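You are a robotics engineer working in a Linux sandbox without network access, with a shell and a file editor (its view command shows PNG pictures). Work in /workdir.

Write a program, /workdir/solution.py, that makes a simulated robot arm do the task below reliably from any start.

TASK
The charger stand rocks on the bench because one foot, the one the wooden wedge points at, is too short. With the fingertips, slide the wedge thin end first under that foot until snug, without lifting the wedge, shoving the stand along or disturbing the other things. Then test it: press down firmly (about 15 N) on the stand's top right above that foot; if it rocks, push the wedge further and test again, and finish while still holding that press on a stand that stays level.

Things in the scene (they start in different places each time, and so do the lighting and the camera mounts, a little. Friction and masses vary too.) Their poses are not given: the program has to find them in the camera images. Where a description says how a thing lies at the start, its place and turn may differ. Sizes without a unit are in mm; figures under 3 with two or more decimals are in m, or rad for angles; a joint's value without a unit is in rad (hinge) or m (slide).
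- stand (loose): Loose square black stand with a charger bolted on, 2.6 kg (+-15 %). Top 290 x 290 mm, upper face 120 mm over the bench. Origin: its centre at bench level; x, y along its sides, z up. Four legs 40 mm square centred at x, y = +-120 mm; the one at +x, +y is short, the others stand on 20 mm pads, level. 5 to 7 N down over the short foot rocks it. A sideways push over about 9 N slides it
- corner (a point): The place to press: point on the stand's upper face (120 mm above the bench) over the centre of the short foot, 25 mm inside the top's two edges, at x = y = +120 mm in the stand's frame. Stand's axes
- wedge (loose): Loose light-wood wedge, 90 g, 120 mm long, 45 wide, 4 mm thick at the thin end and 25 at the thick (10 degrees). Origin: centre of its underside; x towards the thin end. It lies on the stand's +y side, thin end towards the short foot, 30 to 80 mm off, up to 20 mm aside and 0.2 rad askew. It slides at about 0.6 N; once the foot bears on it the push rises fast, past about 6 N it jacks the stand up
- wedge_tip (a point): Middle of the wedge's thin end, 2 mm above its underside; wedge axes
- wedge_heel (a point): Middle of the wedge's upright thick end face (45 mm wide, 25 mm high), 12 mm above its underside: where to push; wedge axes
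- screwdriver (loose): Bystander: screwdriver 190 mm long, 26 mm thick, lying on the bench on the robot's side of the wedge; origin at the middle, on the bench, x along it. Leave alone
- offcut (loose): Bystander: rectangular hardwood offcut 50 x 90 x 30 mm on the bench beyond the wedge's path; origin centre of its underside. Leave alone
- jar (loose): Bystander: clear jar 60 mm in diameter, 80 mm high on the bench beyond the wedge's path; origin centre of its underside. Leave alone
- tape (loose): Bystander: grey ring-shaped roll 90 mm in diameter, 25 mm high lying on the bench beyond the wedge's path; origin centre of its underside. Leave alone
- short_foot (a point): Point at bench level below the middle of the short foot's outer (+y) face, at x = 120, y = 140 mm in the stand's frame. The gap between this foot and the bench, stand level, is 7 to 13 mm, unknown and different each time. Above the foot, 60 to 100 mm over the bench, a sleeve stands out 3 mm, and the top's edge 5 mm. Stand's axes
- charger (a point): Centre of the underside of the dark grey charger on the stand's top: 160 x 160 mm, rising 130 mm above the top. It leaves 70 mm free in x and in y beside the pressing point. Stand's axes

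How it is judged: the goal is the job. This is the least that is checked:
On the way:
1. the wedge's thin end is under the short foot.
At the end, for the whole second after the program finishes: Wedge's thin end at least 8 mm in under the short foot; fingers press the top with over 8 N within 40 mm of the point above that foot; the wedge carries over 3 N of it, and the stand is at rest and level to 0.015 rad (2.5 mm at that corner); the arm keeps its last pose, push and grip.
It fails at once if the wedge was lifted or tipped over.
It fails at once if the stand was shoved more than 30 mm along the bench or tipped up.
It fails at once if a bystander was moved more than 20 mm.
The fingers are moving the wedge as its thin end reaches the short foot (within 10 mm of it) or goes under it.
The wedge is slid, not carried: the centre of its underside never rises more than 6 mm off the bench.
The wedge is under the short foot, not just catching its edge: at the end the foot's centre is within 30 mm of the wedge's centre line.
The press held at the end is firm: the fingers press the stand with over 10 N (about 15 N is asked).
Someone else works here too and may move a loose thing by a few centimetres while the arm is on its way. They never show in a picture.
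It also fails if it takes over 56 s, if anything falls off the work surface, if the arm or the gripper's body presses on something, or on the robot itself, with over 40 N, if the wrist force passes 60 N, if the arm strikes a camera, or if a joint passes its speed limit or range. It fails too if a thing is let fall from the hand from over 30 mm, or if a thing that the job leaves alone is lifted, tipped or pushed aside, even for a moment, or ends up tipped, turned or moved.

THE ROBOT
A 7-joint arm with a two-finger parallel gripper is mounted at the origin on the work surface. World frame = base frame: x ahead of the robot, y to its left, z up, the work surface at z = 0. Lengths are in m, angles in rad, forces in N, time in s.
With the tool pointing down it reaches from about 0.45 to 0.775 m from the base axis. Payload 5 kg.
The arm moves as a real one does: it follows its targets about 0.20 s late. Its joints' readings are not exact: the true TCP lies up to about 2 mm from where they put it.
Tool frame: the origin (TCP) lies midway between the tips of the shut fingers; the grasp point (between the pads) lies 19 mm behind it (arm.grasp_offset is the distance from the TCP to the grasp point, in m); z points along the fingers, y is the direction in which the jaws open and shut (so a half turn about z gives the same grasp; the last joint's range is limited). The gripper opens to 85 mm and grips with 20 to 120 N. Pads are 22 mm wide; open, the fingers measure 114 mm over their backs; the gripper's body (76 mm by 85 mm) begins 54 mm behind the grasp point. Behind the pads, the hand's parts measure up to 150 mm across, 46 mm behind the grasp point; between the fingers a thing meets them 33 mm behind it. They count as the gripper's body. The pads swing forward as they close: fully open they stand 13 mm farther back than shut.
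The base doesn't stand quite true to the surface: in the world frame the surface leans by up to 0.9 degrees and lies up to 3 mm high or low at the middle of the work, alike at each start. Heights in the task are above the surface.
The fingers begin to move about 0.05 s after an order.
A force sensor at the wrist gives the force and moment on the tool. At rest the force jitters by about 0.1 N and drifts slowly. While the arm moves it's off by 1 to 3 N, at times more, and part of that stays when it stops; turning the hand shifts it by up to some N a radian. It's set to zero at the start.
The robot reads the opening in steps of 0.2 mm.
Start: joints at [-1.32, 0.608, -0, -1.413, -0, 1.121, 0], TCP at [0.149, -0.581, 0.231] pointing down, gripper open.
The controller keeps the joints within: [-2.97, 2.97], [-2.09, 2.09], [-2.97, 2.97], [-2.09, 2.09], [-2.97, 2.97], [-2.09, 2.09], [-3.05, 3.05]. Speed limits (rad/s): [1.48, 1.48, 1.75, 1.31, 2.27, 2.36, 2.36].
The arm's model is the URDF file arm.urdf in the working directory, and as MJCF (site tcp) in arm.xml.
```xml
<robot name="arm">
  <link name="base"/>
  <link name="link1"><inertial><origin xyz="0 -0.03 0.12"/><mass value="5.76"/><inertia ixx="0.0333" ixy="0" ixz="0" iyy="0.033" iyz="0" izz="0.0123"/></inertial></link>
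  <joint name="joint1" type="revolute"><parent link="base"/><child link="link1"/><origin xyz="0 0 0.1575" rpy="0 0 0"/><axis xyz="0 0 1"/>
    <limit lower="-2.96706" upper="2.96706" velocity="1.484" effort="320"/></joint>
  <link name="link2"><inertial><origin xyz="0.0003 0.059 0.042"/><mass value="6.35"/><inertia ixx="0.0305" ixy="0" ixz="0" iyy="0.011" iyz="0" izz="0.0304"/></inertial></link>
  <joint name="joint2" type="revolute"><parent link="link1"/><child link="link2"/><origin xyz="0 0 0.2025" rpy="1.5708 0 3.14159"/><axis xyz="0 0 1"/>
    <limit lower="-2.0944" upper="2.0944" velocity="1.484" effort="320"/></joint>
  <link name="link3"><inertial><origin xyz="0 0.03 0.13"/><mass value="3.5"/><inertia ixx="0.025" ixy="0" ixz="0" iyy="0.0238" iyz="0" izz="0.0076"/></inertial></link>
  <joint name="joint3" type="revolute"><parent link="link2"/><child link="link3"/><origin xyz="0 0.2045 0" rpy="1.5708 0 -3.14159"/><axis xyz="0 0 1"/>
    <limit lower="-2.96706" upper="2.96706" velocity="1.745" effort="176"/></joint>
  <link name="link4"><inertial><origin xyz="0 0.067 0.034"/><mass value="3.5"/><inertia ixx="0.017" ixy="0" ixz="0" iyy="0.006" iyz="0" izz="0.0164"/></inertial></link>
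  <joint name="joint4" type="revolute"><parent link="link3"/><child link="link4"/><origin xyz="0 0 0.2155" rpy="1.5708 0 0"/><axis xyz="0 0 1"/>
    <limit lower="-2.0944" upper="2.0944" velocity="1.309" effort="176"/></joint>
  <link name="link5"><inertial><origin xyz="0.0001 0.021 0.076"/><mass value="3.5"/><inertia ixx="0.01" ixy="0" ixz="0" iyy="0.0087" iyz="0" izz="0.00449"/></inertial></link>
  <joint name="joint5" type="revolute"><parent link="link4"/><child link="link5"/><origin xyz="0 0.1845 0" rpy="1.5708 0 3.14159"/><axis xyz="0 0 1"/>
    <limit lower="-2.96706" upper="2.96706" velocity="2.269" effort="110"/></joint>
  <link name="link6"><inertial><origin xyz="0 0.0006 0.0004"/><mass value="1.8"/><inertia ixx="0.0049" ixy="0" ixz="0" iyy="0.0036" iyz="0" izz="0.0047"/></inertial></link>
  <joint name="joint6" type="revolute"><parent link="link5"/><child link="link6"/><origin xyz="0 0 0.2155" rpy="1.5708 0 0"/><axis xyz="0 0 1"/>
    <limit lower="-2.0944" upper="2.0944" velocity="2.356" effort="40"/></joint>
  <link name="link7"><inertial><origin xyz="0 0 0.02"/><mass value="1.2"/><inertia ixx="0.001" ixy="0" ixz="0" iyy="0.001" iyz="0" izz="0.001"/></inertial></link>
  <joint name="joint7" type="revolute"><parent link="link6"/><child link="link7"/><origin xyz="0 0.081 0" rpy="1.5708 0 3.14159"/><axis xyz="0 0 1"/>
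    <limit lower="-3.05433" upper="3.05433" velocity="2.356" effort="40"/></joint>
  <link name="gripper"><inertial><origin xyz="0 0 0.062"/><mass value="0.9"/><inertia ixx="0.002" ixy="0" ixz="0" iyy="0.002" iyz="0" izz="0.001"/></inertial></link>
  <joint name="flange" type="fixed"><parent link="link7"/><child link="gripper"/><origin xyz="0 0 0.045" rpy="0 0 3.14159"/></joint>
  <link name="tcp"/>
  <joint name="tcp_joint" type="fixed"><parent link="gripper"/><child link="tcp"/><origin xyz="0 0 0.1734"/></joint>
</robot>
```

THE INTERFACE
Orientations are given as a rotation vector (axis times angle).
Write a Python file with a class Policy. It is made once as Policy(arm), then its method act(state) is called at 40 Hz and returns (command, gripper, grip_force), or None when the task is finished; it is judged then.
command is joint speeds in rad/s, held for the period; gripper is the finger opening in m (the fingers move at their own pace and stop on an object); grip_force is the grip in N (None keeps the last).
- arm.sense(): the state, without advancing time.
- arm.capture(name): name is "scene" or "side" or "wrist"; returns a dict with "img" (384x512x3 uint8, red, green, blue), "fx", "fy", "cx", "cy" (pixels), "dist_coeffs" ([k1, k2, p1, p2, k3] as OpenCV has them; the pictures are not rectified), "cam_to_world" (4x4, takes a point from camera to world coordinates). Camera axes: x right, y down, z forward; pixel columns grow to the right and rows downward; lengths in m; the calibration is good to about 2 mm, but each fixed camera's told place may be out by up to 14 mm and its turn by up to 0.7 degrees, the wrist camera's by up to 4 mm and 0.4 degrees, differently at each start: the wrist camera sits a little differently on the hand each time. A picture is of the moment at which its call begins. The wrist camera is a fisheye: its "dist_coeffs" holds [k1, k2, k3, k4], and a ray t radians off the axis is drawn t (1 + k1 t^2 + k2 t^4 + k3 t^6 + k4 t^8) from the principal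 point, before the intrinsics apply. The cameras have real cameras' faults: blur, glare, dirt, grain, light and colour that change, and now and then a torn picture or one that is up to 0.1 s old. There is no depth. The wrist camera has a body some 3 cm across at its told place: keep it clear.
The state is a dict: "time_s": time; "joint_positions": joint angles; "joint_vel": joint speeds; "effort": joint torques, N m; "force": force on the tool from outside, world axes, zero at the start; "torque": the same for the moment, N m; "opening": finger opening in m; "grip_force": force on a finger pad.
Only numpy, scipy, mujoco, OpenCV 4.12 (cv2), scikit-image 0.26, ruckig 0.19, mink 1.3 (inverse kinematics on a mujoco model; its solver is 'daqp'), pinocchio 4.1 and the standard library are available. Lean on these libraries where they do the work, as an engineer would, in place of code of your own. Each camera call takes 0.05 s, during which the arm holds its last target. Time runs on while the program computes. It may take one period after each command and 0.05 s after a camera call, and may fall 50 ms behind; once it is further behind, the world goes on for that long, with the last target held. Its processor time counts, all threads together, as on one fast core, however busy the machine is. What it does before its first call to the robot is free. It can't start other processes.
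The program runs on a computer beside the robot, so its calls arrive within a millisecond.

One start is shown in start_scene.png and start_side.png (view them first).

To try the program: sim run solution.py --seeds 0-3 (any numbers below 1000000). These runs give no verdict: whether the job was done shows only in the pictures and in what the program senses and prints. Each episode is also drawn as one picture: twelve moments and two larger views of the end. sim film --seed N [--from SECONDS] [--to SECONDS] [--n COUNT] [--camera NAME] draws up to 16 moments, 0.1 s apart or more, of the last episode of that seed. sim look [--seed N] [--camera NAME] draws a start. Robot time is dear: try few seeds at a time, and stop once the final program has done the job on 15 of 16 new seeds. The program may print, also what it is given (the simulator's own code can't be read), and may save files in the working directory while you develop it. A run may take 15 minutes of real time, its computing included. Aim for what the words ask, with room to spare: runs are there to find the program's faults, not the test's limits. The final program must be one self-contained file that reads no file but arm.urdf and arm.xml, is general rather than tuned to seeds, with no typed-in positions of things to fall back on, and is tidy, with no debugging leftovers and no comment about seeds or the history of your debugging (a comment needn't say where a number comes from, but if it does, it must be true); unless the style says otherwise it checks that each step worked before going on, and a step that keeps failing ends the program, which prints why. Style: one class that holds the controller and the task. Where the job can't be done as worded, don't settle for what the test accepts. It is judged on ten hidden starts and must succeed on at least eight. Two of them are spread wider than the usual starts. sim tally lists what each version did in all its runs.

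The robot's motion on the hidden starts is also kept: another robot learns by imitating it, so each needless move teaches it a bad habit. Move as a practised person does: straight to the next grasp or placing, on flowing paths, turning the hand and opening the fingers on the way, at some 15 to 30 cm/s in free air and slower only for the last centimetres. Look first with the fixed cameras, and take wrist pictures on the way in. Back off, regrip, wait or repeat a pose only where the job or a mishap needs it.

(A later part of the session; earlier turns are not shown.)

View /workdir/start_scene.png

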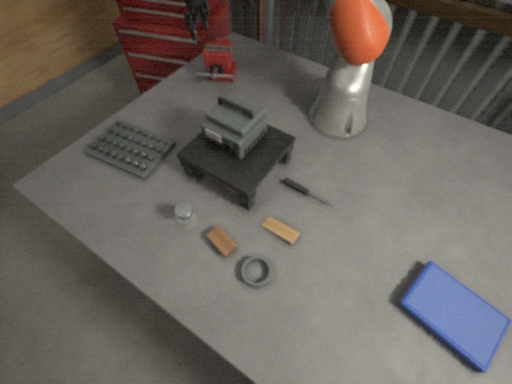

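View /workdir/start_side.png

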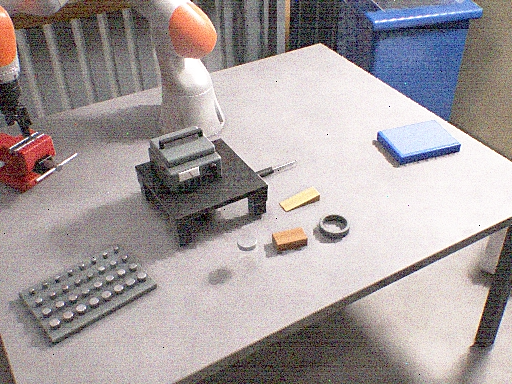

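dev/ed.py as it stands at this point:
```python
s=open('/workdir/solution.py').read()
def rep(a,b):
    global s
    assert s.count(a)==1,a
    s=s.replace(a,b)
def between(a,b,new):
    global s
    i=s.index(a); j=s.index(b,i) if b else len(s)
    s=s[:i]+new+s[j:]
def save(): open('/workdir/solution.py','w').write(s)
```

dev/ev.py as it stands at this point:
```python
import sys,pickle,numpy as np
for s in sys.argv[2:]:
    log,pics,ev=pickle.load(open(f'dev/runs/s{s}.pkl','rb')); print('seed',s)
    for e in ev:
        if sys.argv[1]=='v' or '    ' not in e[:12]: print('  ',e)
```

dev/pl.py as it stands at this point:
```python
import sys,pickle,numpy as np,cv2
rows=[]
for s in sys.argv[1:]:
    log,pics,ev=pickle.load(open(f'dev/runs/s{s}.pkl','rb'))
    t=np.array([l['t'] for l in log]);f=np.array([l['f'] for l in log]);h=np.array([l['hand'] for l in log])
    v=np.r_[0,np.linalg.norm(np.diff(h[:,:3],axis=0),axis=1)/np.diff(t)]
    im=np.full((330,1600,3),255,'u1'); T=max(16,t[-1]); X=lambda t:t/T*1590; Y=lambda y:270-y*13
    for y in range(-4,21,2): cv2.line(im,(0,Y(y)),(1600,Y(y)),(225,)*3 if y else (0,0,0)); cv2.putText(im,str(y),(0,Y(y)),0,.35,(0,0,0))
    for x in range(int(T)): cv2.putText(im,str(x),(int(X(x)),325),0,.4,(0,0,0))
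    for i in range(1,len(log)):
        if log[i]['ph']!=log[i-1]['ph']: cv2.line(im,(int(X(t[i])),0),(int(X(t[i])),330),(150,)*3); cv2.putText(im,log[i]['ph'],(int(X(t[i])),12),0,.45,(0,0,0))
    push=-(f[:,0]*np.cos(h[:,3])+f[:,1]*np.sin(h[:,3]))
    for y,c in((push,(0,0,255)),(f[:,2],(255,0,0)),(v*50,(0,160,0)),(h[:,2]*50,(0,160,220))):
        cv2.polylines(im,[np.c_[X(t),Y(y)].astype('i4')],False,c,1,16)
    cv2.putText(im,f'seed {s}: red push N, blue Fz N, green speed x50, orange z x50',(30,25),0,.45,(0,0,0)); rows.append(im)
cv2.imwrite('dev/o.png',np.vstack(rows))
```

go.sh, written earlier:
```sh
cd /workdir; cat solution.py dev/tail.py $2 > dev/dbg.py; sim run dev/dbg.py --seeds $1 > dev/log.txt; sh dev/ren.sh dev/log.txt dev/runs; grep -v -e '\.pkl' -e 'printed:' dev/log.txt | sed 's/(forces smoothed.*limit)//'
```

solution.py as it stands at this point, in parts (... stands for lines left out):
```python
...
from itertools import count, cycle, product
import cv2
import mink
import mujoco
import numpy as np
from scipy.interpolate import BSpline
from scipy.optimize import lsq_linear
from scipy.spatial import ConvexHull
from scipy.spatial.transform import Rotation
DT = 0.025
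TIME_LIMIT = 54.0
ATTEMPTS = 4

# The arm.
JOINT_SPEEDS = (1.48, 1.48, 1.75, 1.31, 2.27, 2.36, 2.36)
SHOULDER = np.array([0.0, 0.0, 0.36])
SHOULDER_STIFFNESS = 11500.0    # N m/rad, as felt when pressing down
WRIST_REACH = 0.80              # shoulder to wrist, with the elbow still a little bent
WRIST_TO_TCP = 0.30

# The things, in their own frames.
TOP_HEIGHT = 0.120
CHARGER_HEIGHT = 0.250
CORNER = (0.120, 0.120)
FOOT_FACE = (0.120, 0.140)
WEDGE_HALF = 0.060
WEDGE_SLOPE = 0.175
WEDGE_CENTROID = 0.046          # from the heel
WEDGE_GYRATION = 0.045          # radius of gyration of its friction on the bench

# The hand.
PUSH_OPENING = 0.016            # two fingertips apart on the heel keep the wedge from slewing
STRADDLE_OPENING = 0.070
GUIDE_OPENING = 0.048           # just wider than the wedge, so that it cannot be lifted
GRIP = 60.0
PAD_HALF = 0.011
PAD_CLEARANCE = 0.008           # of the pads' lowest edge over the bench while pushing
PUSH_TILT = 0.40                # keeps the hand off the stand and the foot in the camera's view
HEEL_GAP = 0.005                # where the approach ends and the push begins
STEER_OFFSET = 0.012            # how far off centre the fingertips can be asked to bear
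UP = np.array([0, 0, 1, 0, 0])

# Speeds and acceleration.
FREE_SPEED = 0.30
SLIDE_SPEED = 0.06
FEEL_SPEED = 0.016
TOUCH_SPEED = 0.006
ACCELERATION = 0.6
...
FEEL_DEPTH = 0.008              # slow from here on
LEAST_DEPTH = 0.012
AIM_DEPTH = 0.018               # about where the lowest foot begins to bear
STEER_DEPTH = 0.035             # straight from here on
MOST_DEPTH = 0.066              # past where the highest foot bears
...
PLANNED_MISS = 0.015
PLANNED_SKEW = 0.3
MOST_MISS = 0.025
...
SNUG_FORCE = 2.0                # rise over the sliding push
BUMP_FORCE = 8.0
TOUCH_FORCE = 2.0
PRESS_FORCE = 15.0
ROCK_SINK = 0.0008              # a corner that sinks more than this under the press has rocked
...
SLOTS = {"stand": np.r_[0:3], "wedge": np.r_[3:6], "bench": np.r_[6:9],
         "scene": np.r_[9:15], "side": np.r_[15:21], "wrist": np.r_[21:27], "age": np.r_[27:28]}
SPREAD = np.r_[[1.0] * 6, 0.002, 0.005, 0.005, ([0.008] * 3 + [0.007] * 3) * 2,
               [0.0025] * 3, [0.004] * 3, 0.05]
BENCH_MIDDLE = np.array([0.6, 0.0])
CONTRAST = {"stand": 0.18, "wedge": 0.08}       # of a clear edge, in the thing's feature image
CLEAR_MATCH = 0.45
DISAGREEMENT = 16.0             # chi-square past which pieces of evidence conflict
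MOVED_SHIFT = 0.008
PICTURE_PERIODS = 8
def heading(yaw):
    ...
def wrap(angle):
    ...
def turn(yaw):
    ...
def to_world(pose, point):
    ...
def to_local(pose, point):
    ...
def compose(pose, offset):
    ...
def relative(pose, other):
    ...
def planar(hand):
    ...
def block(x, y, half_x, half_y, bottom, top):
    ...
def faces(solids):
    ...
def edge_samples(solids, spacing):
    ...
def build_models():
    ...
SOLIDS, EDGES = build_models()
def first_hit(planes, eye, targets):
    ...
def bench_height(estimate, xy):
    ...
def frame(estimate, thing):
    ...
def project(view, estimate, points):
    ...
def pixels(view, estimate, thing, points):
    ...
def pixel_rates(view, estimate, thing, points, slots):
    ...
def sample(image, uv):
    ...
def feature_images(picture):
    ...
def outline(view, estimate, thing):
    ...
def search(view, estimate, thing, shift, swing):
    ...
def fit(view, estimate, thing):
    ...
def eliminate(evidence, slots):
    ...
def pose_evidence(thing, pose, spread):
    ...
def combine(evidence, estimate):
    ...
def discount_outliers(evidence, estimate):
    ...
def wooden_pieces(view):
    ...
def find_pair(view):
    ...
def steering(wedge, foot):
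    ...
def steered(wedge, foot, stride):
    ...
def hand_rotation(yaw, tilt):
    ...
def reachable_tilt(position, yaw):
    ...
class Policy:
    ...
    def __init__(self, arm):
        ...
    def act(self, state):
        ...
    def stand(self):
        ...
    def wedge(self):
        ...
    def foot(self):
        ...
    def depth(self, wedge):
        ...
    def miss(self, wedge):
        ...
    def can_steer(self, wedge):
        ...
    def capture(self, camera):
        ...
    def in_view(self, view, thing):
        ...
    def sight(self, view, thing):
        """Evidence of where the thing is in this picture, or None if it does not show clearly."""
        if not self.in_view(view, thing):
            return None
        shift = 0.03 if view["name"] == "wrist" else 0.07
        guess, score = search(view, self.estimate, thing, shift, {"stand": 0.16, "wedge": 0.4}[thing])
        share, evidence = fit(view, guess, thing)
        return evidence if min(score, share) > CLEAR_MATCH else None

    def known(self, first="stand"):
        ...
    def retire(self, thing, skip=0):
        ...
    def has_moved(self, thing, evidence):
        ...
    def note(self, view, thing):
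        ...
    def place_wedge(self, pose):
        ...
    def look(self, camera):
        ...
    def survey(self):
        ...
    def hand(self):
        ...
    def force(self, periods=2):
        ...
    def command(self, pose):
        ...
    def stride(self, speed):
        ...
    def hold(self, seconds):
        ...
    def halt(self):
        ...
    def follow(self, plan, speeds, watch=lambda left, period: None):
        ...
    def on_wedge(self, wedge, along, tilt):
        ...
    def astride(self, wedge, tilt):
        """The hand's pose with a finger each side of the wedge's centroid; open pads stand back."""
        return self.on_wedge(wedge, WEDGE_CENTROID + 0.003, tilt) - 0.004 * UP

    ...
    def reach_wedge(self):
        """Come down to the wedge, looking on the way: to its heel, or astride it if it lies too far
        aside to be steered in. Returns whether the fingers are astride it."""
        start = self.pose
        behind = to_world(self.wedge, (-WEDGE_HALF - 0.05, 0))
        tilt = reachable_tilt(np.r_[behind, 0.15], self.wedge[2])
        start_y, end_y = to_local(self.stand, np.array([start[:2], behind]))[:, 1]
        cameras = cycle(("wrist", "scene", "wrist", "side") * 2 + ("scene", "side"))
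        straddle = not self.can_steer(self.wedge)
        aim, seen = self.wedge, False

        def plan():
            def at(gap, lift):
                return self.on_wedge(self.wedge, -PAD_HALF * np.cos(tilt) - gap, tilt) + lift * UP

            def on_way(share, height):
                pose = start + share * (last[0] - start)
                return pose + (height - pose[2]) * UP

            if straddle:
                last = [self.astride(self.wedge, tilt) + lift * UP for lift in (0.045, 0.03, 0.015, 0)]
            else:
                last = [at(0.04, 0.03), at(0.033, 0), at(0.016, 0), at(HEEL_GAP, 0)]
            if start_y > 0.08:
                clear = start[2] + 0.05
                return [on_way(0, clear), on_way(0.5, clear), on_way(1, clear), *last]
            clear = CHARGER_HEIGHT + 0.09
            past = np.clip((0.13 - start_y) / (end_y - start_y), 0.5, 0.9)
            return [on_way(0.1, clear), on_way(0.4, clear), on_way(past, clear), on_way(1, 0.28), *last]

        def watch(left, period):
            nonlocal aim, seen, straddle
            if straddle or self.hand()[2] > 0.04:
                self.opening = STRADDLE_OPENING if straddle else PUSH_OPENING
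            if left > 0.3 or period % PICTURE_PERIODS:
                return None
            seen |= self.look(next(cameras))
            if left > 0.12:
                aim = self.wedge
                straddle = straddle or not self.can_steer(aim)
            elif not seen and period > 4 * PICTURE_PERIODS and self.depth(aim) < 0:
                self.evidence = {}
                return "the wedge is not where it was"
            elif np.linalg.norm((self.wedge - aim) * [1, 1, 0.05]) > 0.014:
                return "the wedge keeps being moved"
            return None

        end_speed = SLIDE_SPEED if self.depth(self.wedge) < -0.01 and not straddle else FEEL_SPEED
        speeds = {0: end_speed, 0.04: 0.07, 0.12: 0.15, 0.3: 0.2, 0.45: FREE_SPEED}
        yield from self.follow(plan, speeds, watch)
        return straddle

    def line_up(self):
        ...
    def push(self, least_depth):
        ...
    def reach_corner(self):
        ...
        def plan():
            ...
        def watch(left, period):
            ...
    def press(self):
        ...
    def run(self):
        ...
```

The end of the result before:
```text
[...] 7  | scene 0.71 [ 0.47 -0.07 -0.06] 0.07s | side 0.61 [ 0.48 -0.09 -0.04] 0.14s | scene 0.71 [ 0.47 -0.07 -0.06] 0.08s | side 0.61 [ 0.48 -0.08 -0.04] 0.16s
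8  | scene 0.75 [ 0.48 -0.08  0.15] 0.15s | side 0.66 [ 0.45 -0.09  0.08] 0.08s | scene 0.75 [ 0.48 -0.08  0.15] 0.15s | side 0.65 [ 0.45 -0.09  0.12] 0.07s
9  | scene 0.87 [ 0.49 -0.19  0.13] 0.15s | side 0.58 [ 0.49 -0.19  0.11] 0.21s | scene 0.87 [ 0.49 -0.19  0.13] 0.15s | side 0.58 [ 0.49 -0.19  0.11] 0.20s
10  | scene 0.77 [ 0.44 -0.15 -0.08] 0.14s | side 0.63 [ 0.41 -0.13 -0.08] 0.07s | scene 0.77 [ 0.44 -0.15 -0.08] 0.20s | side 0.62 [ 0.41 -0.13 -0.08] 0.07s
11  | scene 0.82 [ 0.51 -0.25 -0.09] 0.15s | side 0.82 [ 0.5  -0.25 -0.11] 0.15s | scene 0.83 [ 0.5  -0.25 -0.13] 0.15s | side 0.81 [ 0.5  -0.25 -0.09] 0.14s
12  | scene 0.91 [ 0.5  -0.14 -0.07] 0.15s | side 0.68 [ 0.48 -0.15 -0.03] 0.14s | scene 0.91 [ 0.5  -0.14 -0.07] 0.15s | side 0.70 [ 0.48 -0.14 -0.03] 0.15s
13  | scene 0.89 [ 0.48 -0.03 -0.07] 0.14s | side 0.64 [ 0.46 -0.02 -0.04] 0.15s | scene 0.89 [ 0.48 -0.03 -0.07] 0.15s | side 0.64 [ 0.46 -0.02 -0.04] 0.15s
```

```bash
cd /workdir/dev; python - <<'E'
from ed import *
rep('''                pose = start + share * (last[0] - start)
''','''                pose = start + share * (last[0] - start)
                pose[:2] *= max(1, min(LEAST_RADIUS, np.hypot(*last[0][:2])) / np.hypot(*pose[:2]))
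''')
rep("WRIST_TO_TCP = 0.30\n","WRIST_TO_TCP = 0.30\nLEAST_RADIUS = 0.50             # paths bow out to this, which keeps the elbow off its limit\n")
save()
E
cd ..; OMP_NUM_THREADS=1 python dev/kin.py | awk '{for(i=1;i<=NF;i++){if($i=="charger"||$i=="stand"||$i=="ikerr"||$i=="v"||$i=="q"){k=$i;x=$(i+1)+0; if(!(k in mn)||x<mn[k])mn[k]=x; if(x>mx[k])mx[k]=x}}; if($0~/Done/)n++}END{for(k in mn)print k,mn[k],mx[k]; print n}'
printf '\n\nPUSH_TILT=0.0\n' > dev/t_up.py; sh dev/go.sh 0,6 dev/t_up.py; python dev/ev.py v 0; python dev/ev.py s 6;  python dev/pl.py 0 6
```

View /workdir/dev/o.png

```text
v 0.47 0.67
stand 13 36
q 0.77 0.98
charger 38 38
ikerr 0.1 0.1
60
seed 0: ran (16.15 s, 0.12 s of it while the program computed)
  peaks : {'wrist_N': 15.52, 'joint_speed': 0.42}
    Done: the wedge is 45 mm in; the corner gave 0.2 mm.
seed 6: ran (16.42 s, 0.07 s of it while the program computed)
  peaks : {'wrist_N': 15.9, 'joint_speed': 0.43}
    Done: the wedge is 52 mm in; the corner gave 0.2 mm.
seed 0 drawn, picture: /workdir/pics/film_38_0.png
seed 6 drawn, picture: /workdir/pics/film_38_6.png
2 run
seed 0
   0.00     scene stand z 0.231 0.71 0.64 [ 0.4852 -0.1591 -0.1194] d [ -4.3   0.3 -23.2]
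   0.00     scene wedge z 0.231 1.00 0.88 [ 0.652   0.0863 -1.6566] d [ -1.6  -2.2 -29.6]
   0.00     side stand z 0.231 0.79 0.62 [ 0.4706 -0.1396 -0.1058] d [-14.5  19.5  13.6]
   0.00     side wedge z 0.231 1.00 0.73 [ 0.6453  0.0925 -1.6506] d [-0.4 -2.1  3.9]
   3.83     wrist stand z 0.266 0.65 0.56 [ 0.5003 -0.1648 -0.1048] d [ 21.4 -15.    6.9]
   3.83     wrist wedge z 0.266 0.00 0.00 MISS
   4.08     scene stand z 0.235 0.62 0.59 [ 0.4965 -0.1604 -0.1207] d [ -0.4   0.8 -11. ]
   4.08     scene wedge z 0.235 1.00 0.88 [ 0.6618  0.0846 -1.6572] d [ 0.3  0.8 -9.1]
   4.33     wrist stand z 0.203 0.90 0.81 [ 0.4973 -0.1555 -0.1191] d [ 0.5  5.6 -7.7]
   4.33     wrist wedge z 0.203 0.05 0.09 MISS
   4.58     side stand z 0.170 0.78 0.63 [ 0.4967 -0.1563 -0.1076] d [-1.1  0.5  6.6]
   4.58     side wedge z 0.170 1.00 0.72 [ 0.6629  0.0879 -1.6455] d [-0.  -0.8  7.2]
   4.83     wrist stand z 0.137 0.00 0.00 MISS
   4.83     wrist wedge z 0.137 0.31 0.33 MISS
   5.08     scene stand z 0.106 0.60 0.58 [ 0.4976 -0.1559 -0.1213] d [-0.2  0.6 -9. ]
   5.08     scene wedge z 0.106 1.00 0.92 [ 0.6622  0.0893 -1.6409] d [-0.5  0.5  9.5]
   5.33     wrist stand z 0.078 0.00 0.00 MISS
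   5.33     wrist wedge z 0.078 0.22 0.36 MISS
   5.58     side stand z 0.055 0.79 0.64 [ 0.4969 -0.156  -0.1054] d [-0.8  0.5  7.6]
   5.58     side wedge z 0.055 1.00 0.75 [ 0.6631  0.0885 -1.656 ] d [ 0.5 -0.7 -8. ]
   5.83     scene stand z 0.037 0.55 0.54 [ 0.4977 -0.1562 -0.1137] d [ 0.   0.2 -2.3]
   5.83     scene wedge z 0.037 1.00 0.94 [ 0.662   0.0889 -1.6399] d [-0.5 -0.3  8.9]
   6.08     side stand z 0.021 0.79 0.64 [ 0.497  -0.1559 -0.1048] d [-0.7  0.4  6.7]
   6.08     side wedge z 0.021 1.00 0.77 [ 0.6634  0.0891 -1.6588] d [  0.8  -0.4 -11.6]
   6.33     wrist stand z 0.010 -1.00 -1.00 MISS
   6.33     wrist wedge z 0.010 0.57 0.36 MISS
   6.58     scene stand z 0.006 0.59 0.49 [ 0.497  -0.1555 -0.1207] d [ -0.7   0.8 -10.3]
   6.58     scene wedge z 0.006 1.00 0.94 [ 0.6612  0.0902 -1.6183] d [-1.3  0.6 29.8]
   6.65 reach_wedge -> False depth -62.7 miss 21.4 skew 0.035 hand [ 0.669   0.1722  0.006  -1.6484  0.    ]
   6.83     wrist wedge z 0.006 0.61 0.30 MISS
   7.08     scene stand z 0.006 0.50 0.51 [ 0.4973 -0.1559 -0.1155] d [-0.4  0.4 -4.6]
   7.08     scene wedge z 0.006 0.00 0.00 MISS
   7.33     wrist wedge z 0.006 0.28 0.38 MISS
   7.58     side stand z 0.006 0.80 0.64 [ 0.4971 -0.1561 -0.1058] d [-0.6  0.2  5.3]
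   7.58     side wedge z 0.006 1.00 0.82 [ 0.6566  0.0597 -1.655 ] d [ 2.6 -0.8 11.2] held [70.3  2.5 12.7]
   7.83     wrist wedge z 0.006 0.77 0.57 [ 0.6525  0.0495 -1.689 ] d [  0.8   0.9 -18.9] held [ 68.8   1.9 -11.8]
   10.95 push -> None depth 43.8 miss 1.4 skew -0.013 hand [ 0.643   0.0545  0.0064 -1.692  -0.0005]
   11.35     side stand z 0.022 0.79 0.62 [ 0.4974 -0.1563 -0.1078] d [-0.3 -0.1  2.6]
   11.35     side wedge z 0.022 -1.00 -1.00 MISS
   11.90     scene stand z 0.105 0.52 0.51 [ 0.4971 -0.156  -0.1023] d [-0.7  0.2  7.7]
   11.90     scene wedge z 0.105 0.95 0.80 [ 0.6362 -0.0158 -1.605 ] d [ 0.  -1.3 89.4]
   12.90 reach_corner -> None depth 44.6 miss 4.0 skew 0.040 hand [ 0.6304 -0.0477  0.1436 -1.6812  0.0001]
   14.85 press -> 0.00016669322076851012 depth 44.6 miss 4.0 skew 0.040 hand [ 0.6301 -0.0498  0.1223 -1.6808 -0.    ]
seed 6
   6.39 reach_wedge -> False depth -65.9 miss 15.6 skew 0.061 hand [ 0.5226  0.151   0.0064 -1.4993  0.    ]
   11.17 push -> None depth 50.7 miss 0.7 skew -0.002 hand [ 0.5245  0.0212  0.0071 -1.5647 -0.0003]
   13.09 reach_corner -> None depth 52.1 miss 4.0 skew 0.065 hand [ 0.5231 -0.0748  0.1442 -1.5585  0.0001]
   15.12 press -> 0.00019089936271196595 depth 52.1 miss 4.0 skew 0.065 hand [ 0.523  -0.0767  0.1224 -1.5582  0.    ]
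```

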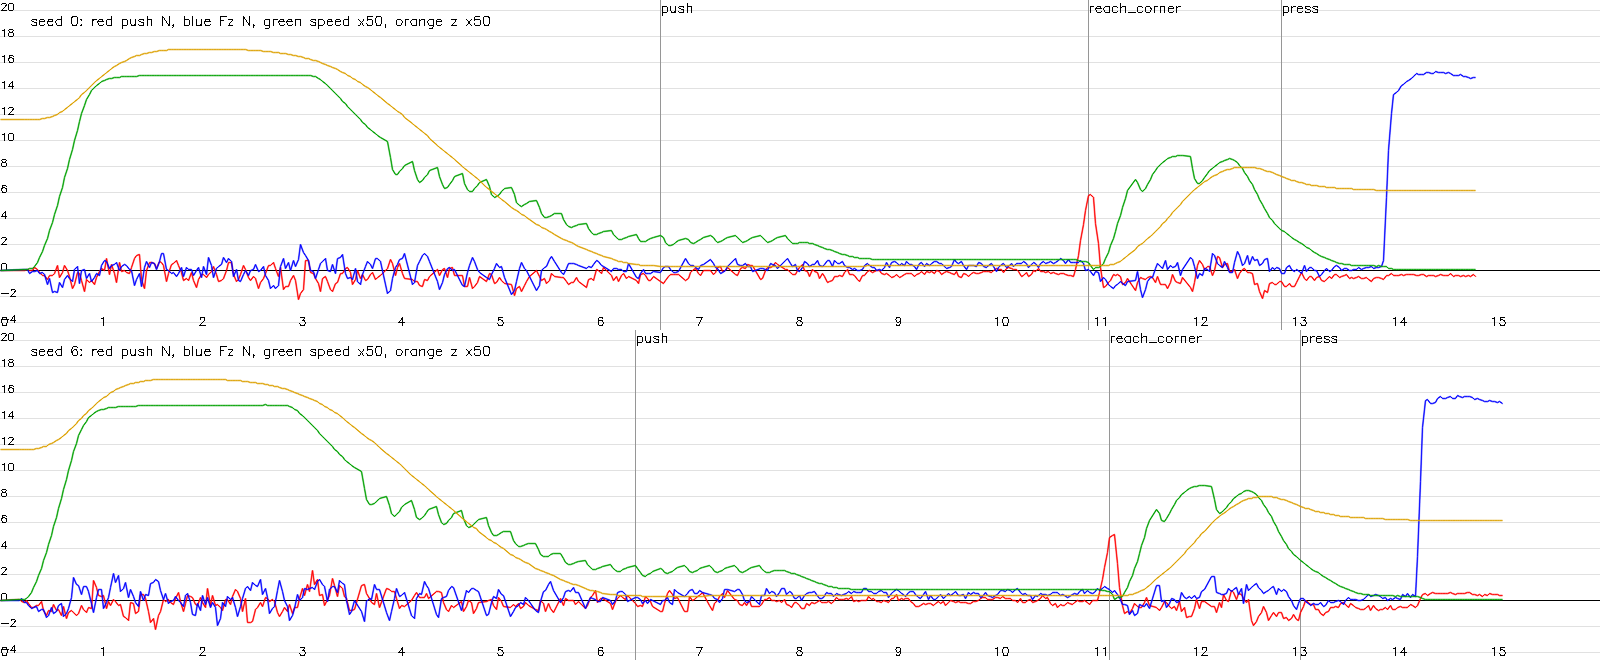

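```bash
cd /workdir/dev; python - <<'E'
from ed import *
rep("PAD_CLEARANCE = 0.008","PAD_CLEARANCE = 0.009")
rep("tilt) - 0.004 * UP","tilt) - 0.003 * UP")
rep("shift = 0.03 if","shift = 0.036 if")
rep('cycle(("wrist", "scene", "wrist", "side") * 2 + ("scene", "side"))','cycle(("scene", "wrist", "side", "wrist") * 2 + ("scene", "side"))')
rep("if left > 0.3 or","if left > 0.34 or")
save()
E
cat > t_fake.py <<'E'


# test: the belief is displaced, which to the program is the same as the thing having been moved
_P2=Policy
class Policy(_P2):
    def fake(s,th,d):
        T=np.eye(29); T[SLOTS[th],-1]=-np.array(d)
        s.evidence[th]=[T.T@Q@T for Q in s.evidence[th]]; s.estimate[SLOTS[th]]+=d; s._p('FAKE',th)
    def act(s,st):
        if s.pose is not None and not hasattr(s,'_f') and WHEN(s,st): s._f=1; s.fake(*WHAT)
        return super().act(st)
E
cd ..; (cat dev/t_fake.py; echo "WHEN=lambda s,st:st['time_s']>1; WHAT=('stand',(.03,-.025,.08))") > dev/t1.py;  (cat dev/t_fake.py; echo "WHEN=lambda s,st:s.pose[2]<.11; WHAT=('wedge',(.025,-.03,.15))") > dev/t2.py
sh dev/go.sh 0,12 dev/t1.py; python dev/ev.py s 0 12; sh dev/go.sh 3,4 dev/t2.py; python dev/ev.py s 3 4; python dev/pl.py 0 12 3 4
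```

View /workdir/dev/o.png

```text
seed 0: ran (16.23 s, 0.06 s of it while the program computed)
  peaks : {'wrist_N': 15.36, 'joint_speed': 0.5}
    Done: the wedge is 47 mm in; the corner gave 0.2 mm.
seed 12: ran (15.55 s, 0.07 s of it while the program computed)
  peaks : {'wrist_N': 15.42, 'joint_speed': 0.51}
    Done: the wedge is 30 mm in; the corner gave 0.2 mm.
seed 0 drawn, picture: /workdir/pics/film_40_0.png
seed 12 drawn, picture: /workdir/pics/film_40_12.png
2 run
seed 0
   0.98 FAKE stand
   3.56 MOVED stand
   6.56 reach_wedge -> False depth -62.5 miss 21.1 skew 0.028 hand [ 0.6707  0.1742  0.012  -1.6548  0.4   ]
   10.93 push -> None depth 45.1 miss 1.4 skew -0.012 hand [ 0.6439  0.0524  0.0119 -1.6992  0.3994]
   12.91 reach_corner -> None depth 46.6 miss 2.4 skew 0.010 hand [ 0.6308 -0.0478  0.1428 -1.6827  0.0038]
   14.93 press -> 0.0002087254955454032 depth 46.6 miss 2.4 skew 0.010 hand [ 0.6306 -0.0495  0.1223 -1.6823 -0.    ]
seed 12
   1.00 FAKE stand
   3.38 MOVED stand
   6.60 reach_wedge -> False depth -66.4 miss 13.5 skew 0.164 hand [ 0.6108  0.201   0.0129 -1.467   0.4   ]
   10.00 push -> None depth 28.5 miss 0.3 skew 0.015 hand [ 0.627   0.0896  0.0128 -1.611   0.3994]
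   12.05 reach_corner -> None depth 29.8 miss 2.1 skew 0.037 hand [ 0.6208 -0.0281  0.1441 -1.6328  0.0036]
   14.25 press -> 0.00017510462850517383 depth 29.8 miss 2.1 skew 0.037 hand [ 0.6207 -0.03    0.1221 -1.6328 -0.    ]
seed 3: ran (14.58 s, 0.06 s of it while the program computed)
  peaks : {'wrist_N': 15.95, 'joint_speed': 0.51}
    Done: the wedge is 20 mm in; the corner gave 0.1 mm.
seed 4: ran (15.47 s)
  peaks : {'wrist_N': 15.45, 'joint_speed': 0.5}
    Done: the wedge is 39 mm in; the corner gave 0.2 mm.
seed 3 drawn, picture: /workdir/pics/film_42_3.png
seed 4 drawn, picture: /workdir/pics/film_42_4.png
2 run
seed 3
   4.81 FAKE wedge
   4.86 MOVED wedge
   6.56 reach_wedge -> False depth -57.1 miss 10.8 skew 0.108 hand [ 0.5596  0.2008  0.0117 -1.395   0.4   ]
   9.11 push -> None depth 18.3 miss 0.9 skew 0.013 hand [ 0.5779  0.1111  0.0116 -1.4923  0.3995]
   11.21 reach_corner -> None depth 19.9 miss 2.4 skew 0.029 hand [ 0.5864 -0.0161  0.1434 -1.5054  0.0034]
   13.28 press -> 0.0001451357289902755 depth 19.9 miss 2.4 skew 0.029 hand [ 0.5866 -0.018   0.1219 -1.5052  0.    ]
seed 4
   4.55 FAKE wedge
   4.60 MOVED wedge
   6.30 reach_wedge -> False depth -72.7 miss 19.6 skew 0.156 hand [ 0.5724  0.1256  0.0117 -1.4938  0.4   ]
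   10.25 push -> None depth 35.1 miss 1.0 skew 0.010 hand [ 0.5805  0.0036  0.0117 -1.6673  0.3995]
   12.25 reach_corner -> None depth 38.9 miss 3.9 skew 0.038 hand [ 0.57   -0.1055  0.144  -1.6523  0.0043]
   14.18 press -> 0.0002161104254237156 depth 38.9 miss 3.9 skew 0.038 hand [ 0.5698 -0.1077  0.1228 -1.6518  0.    ]
```

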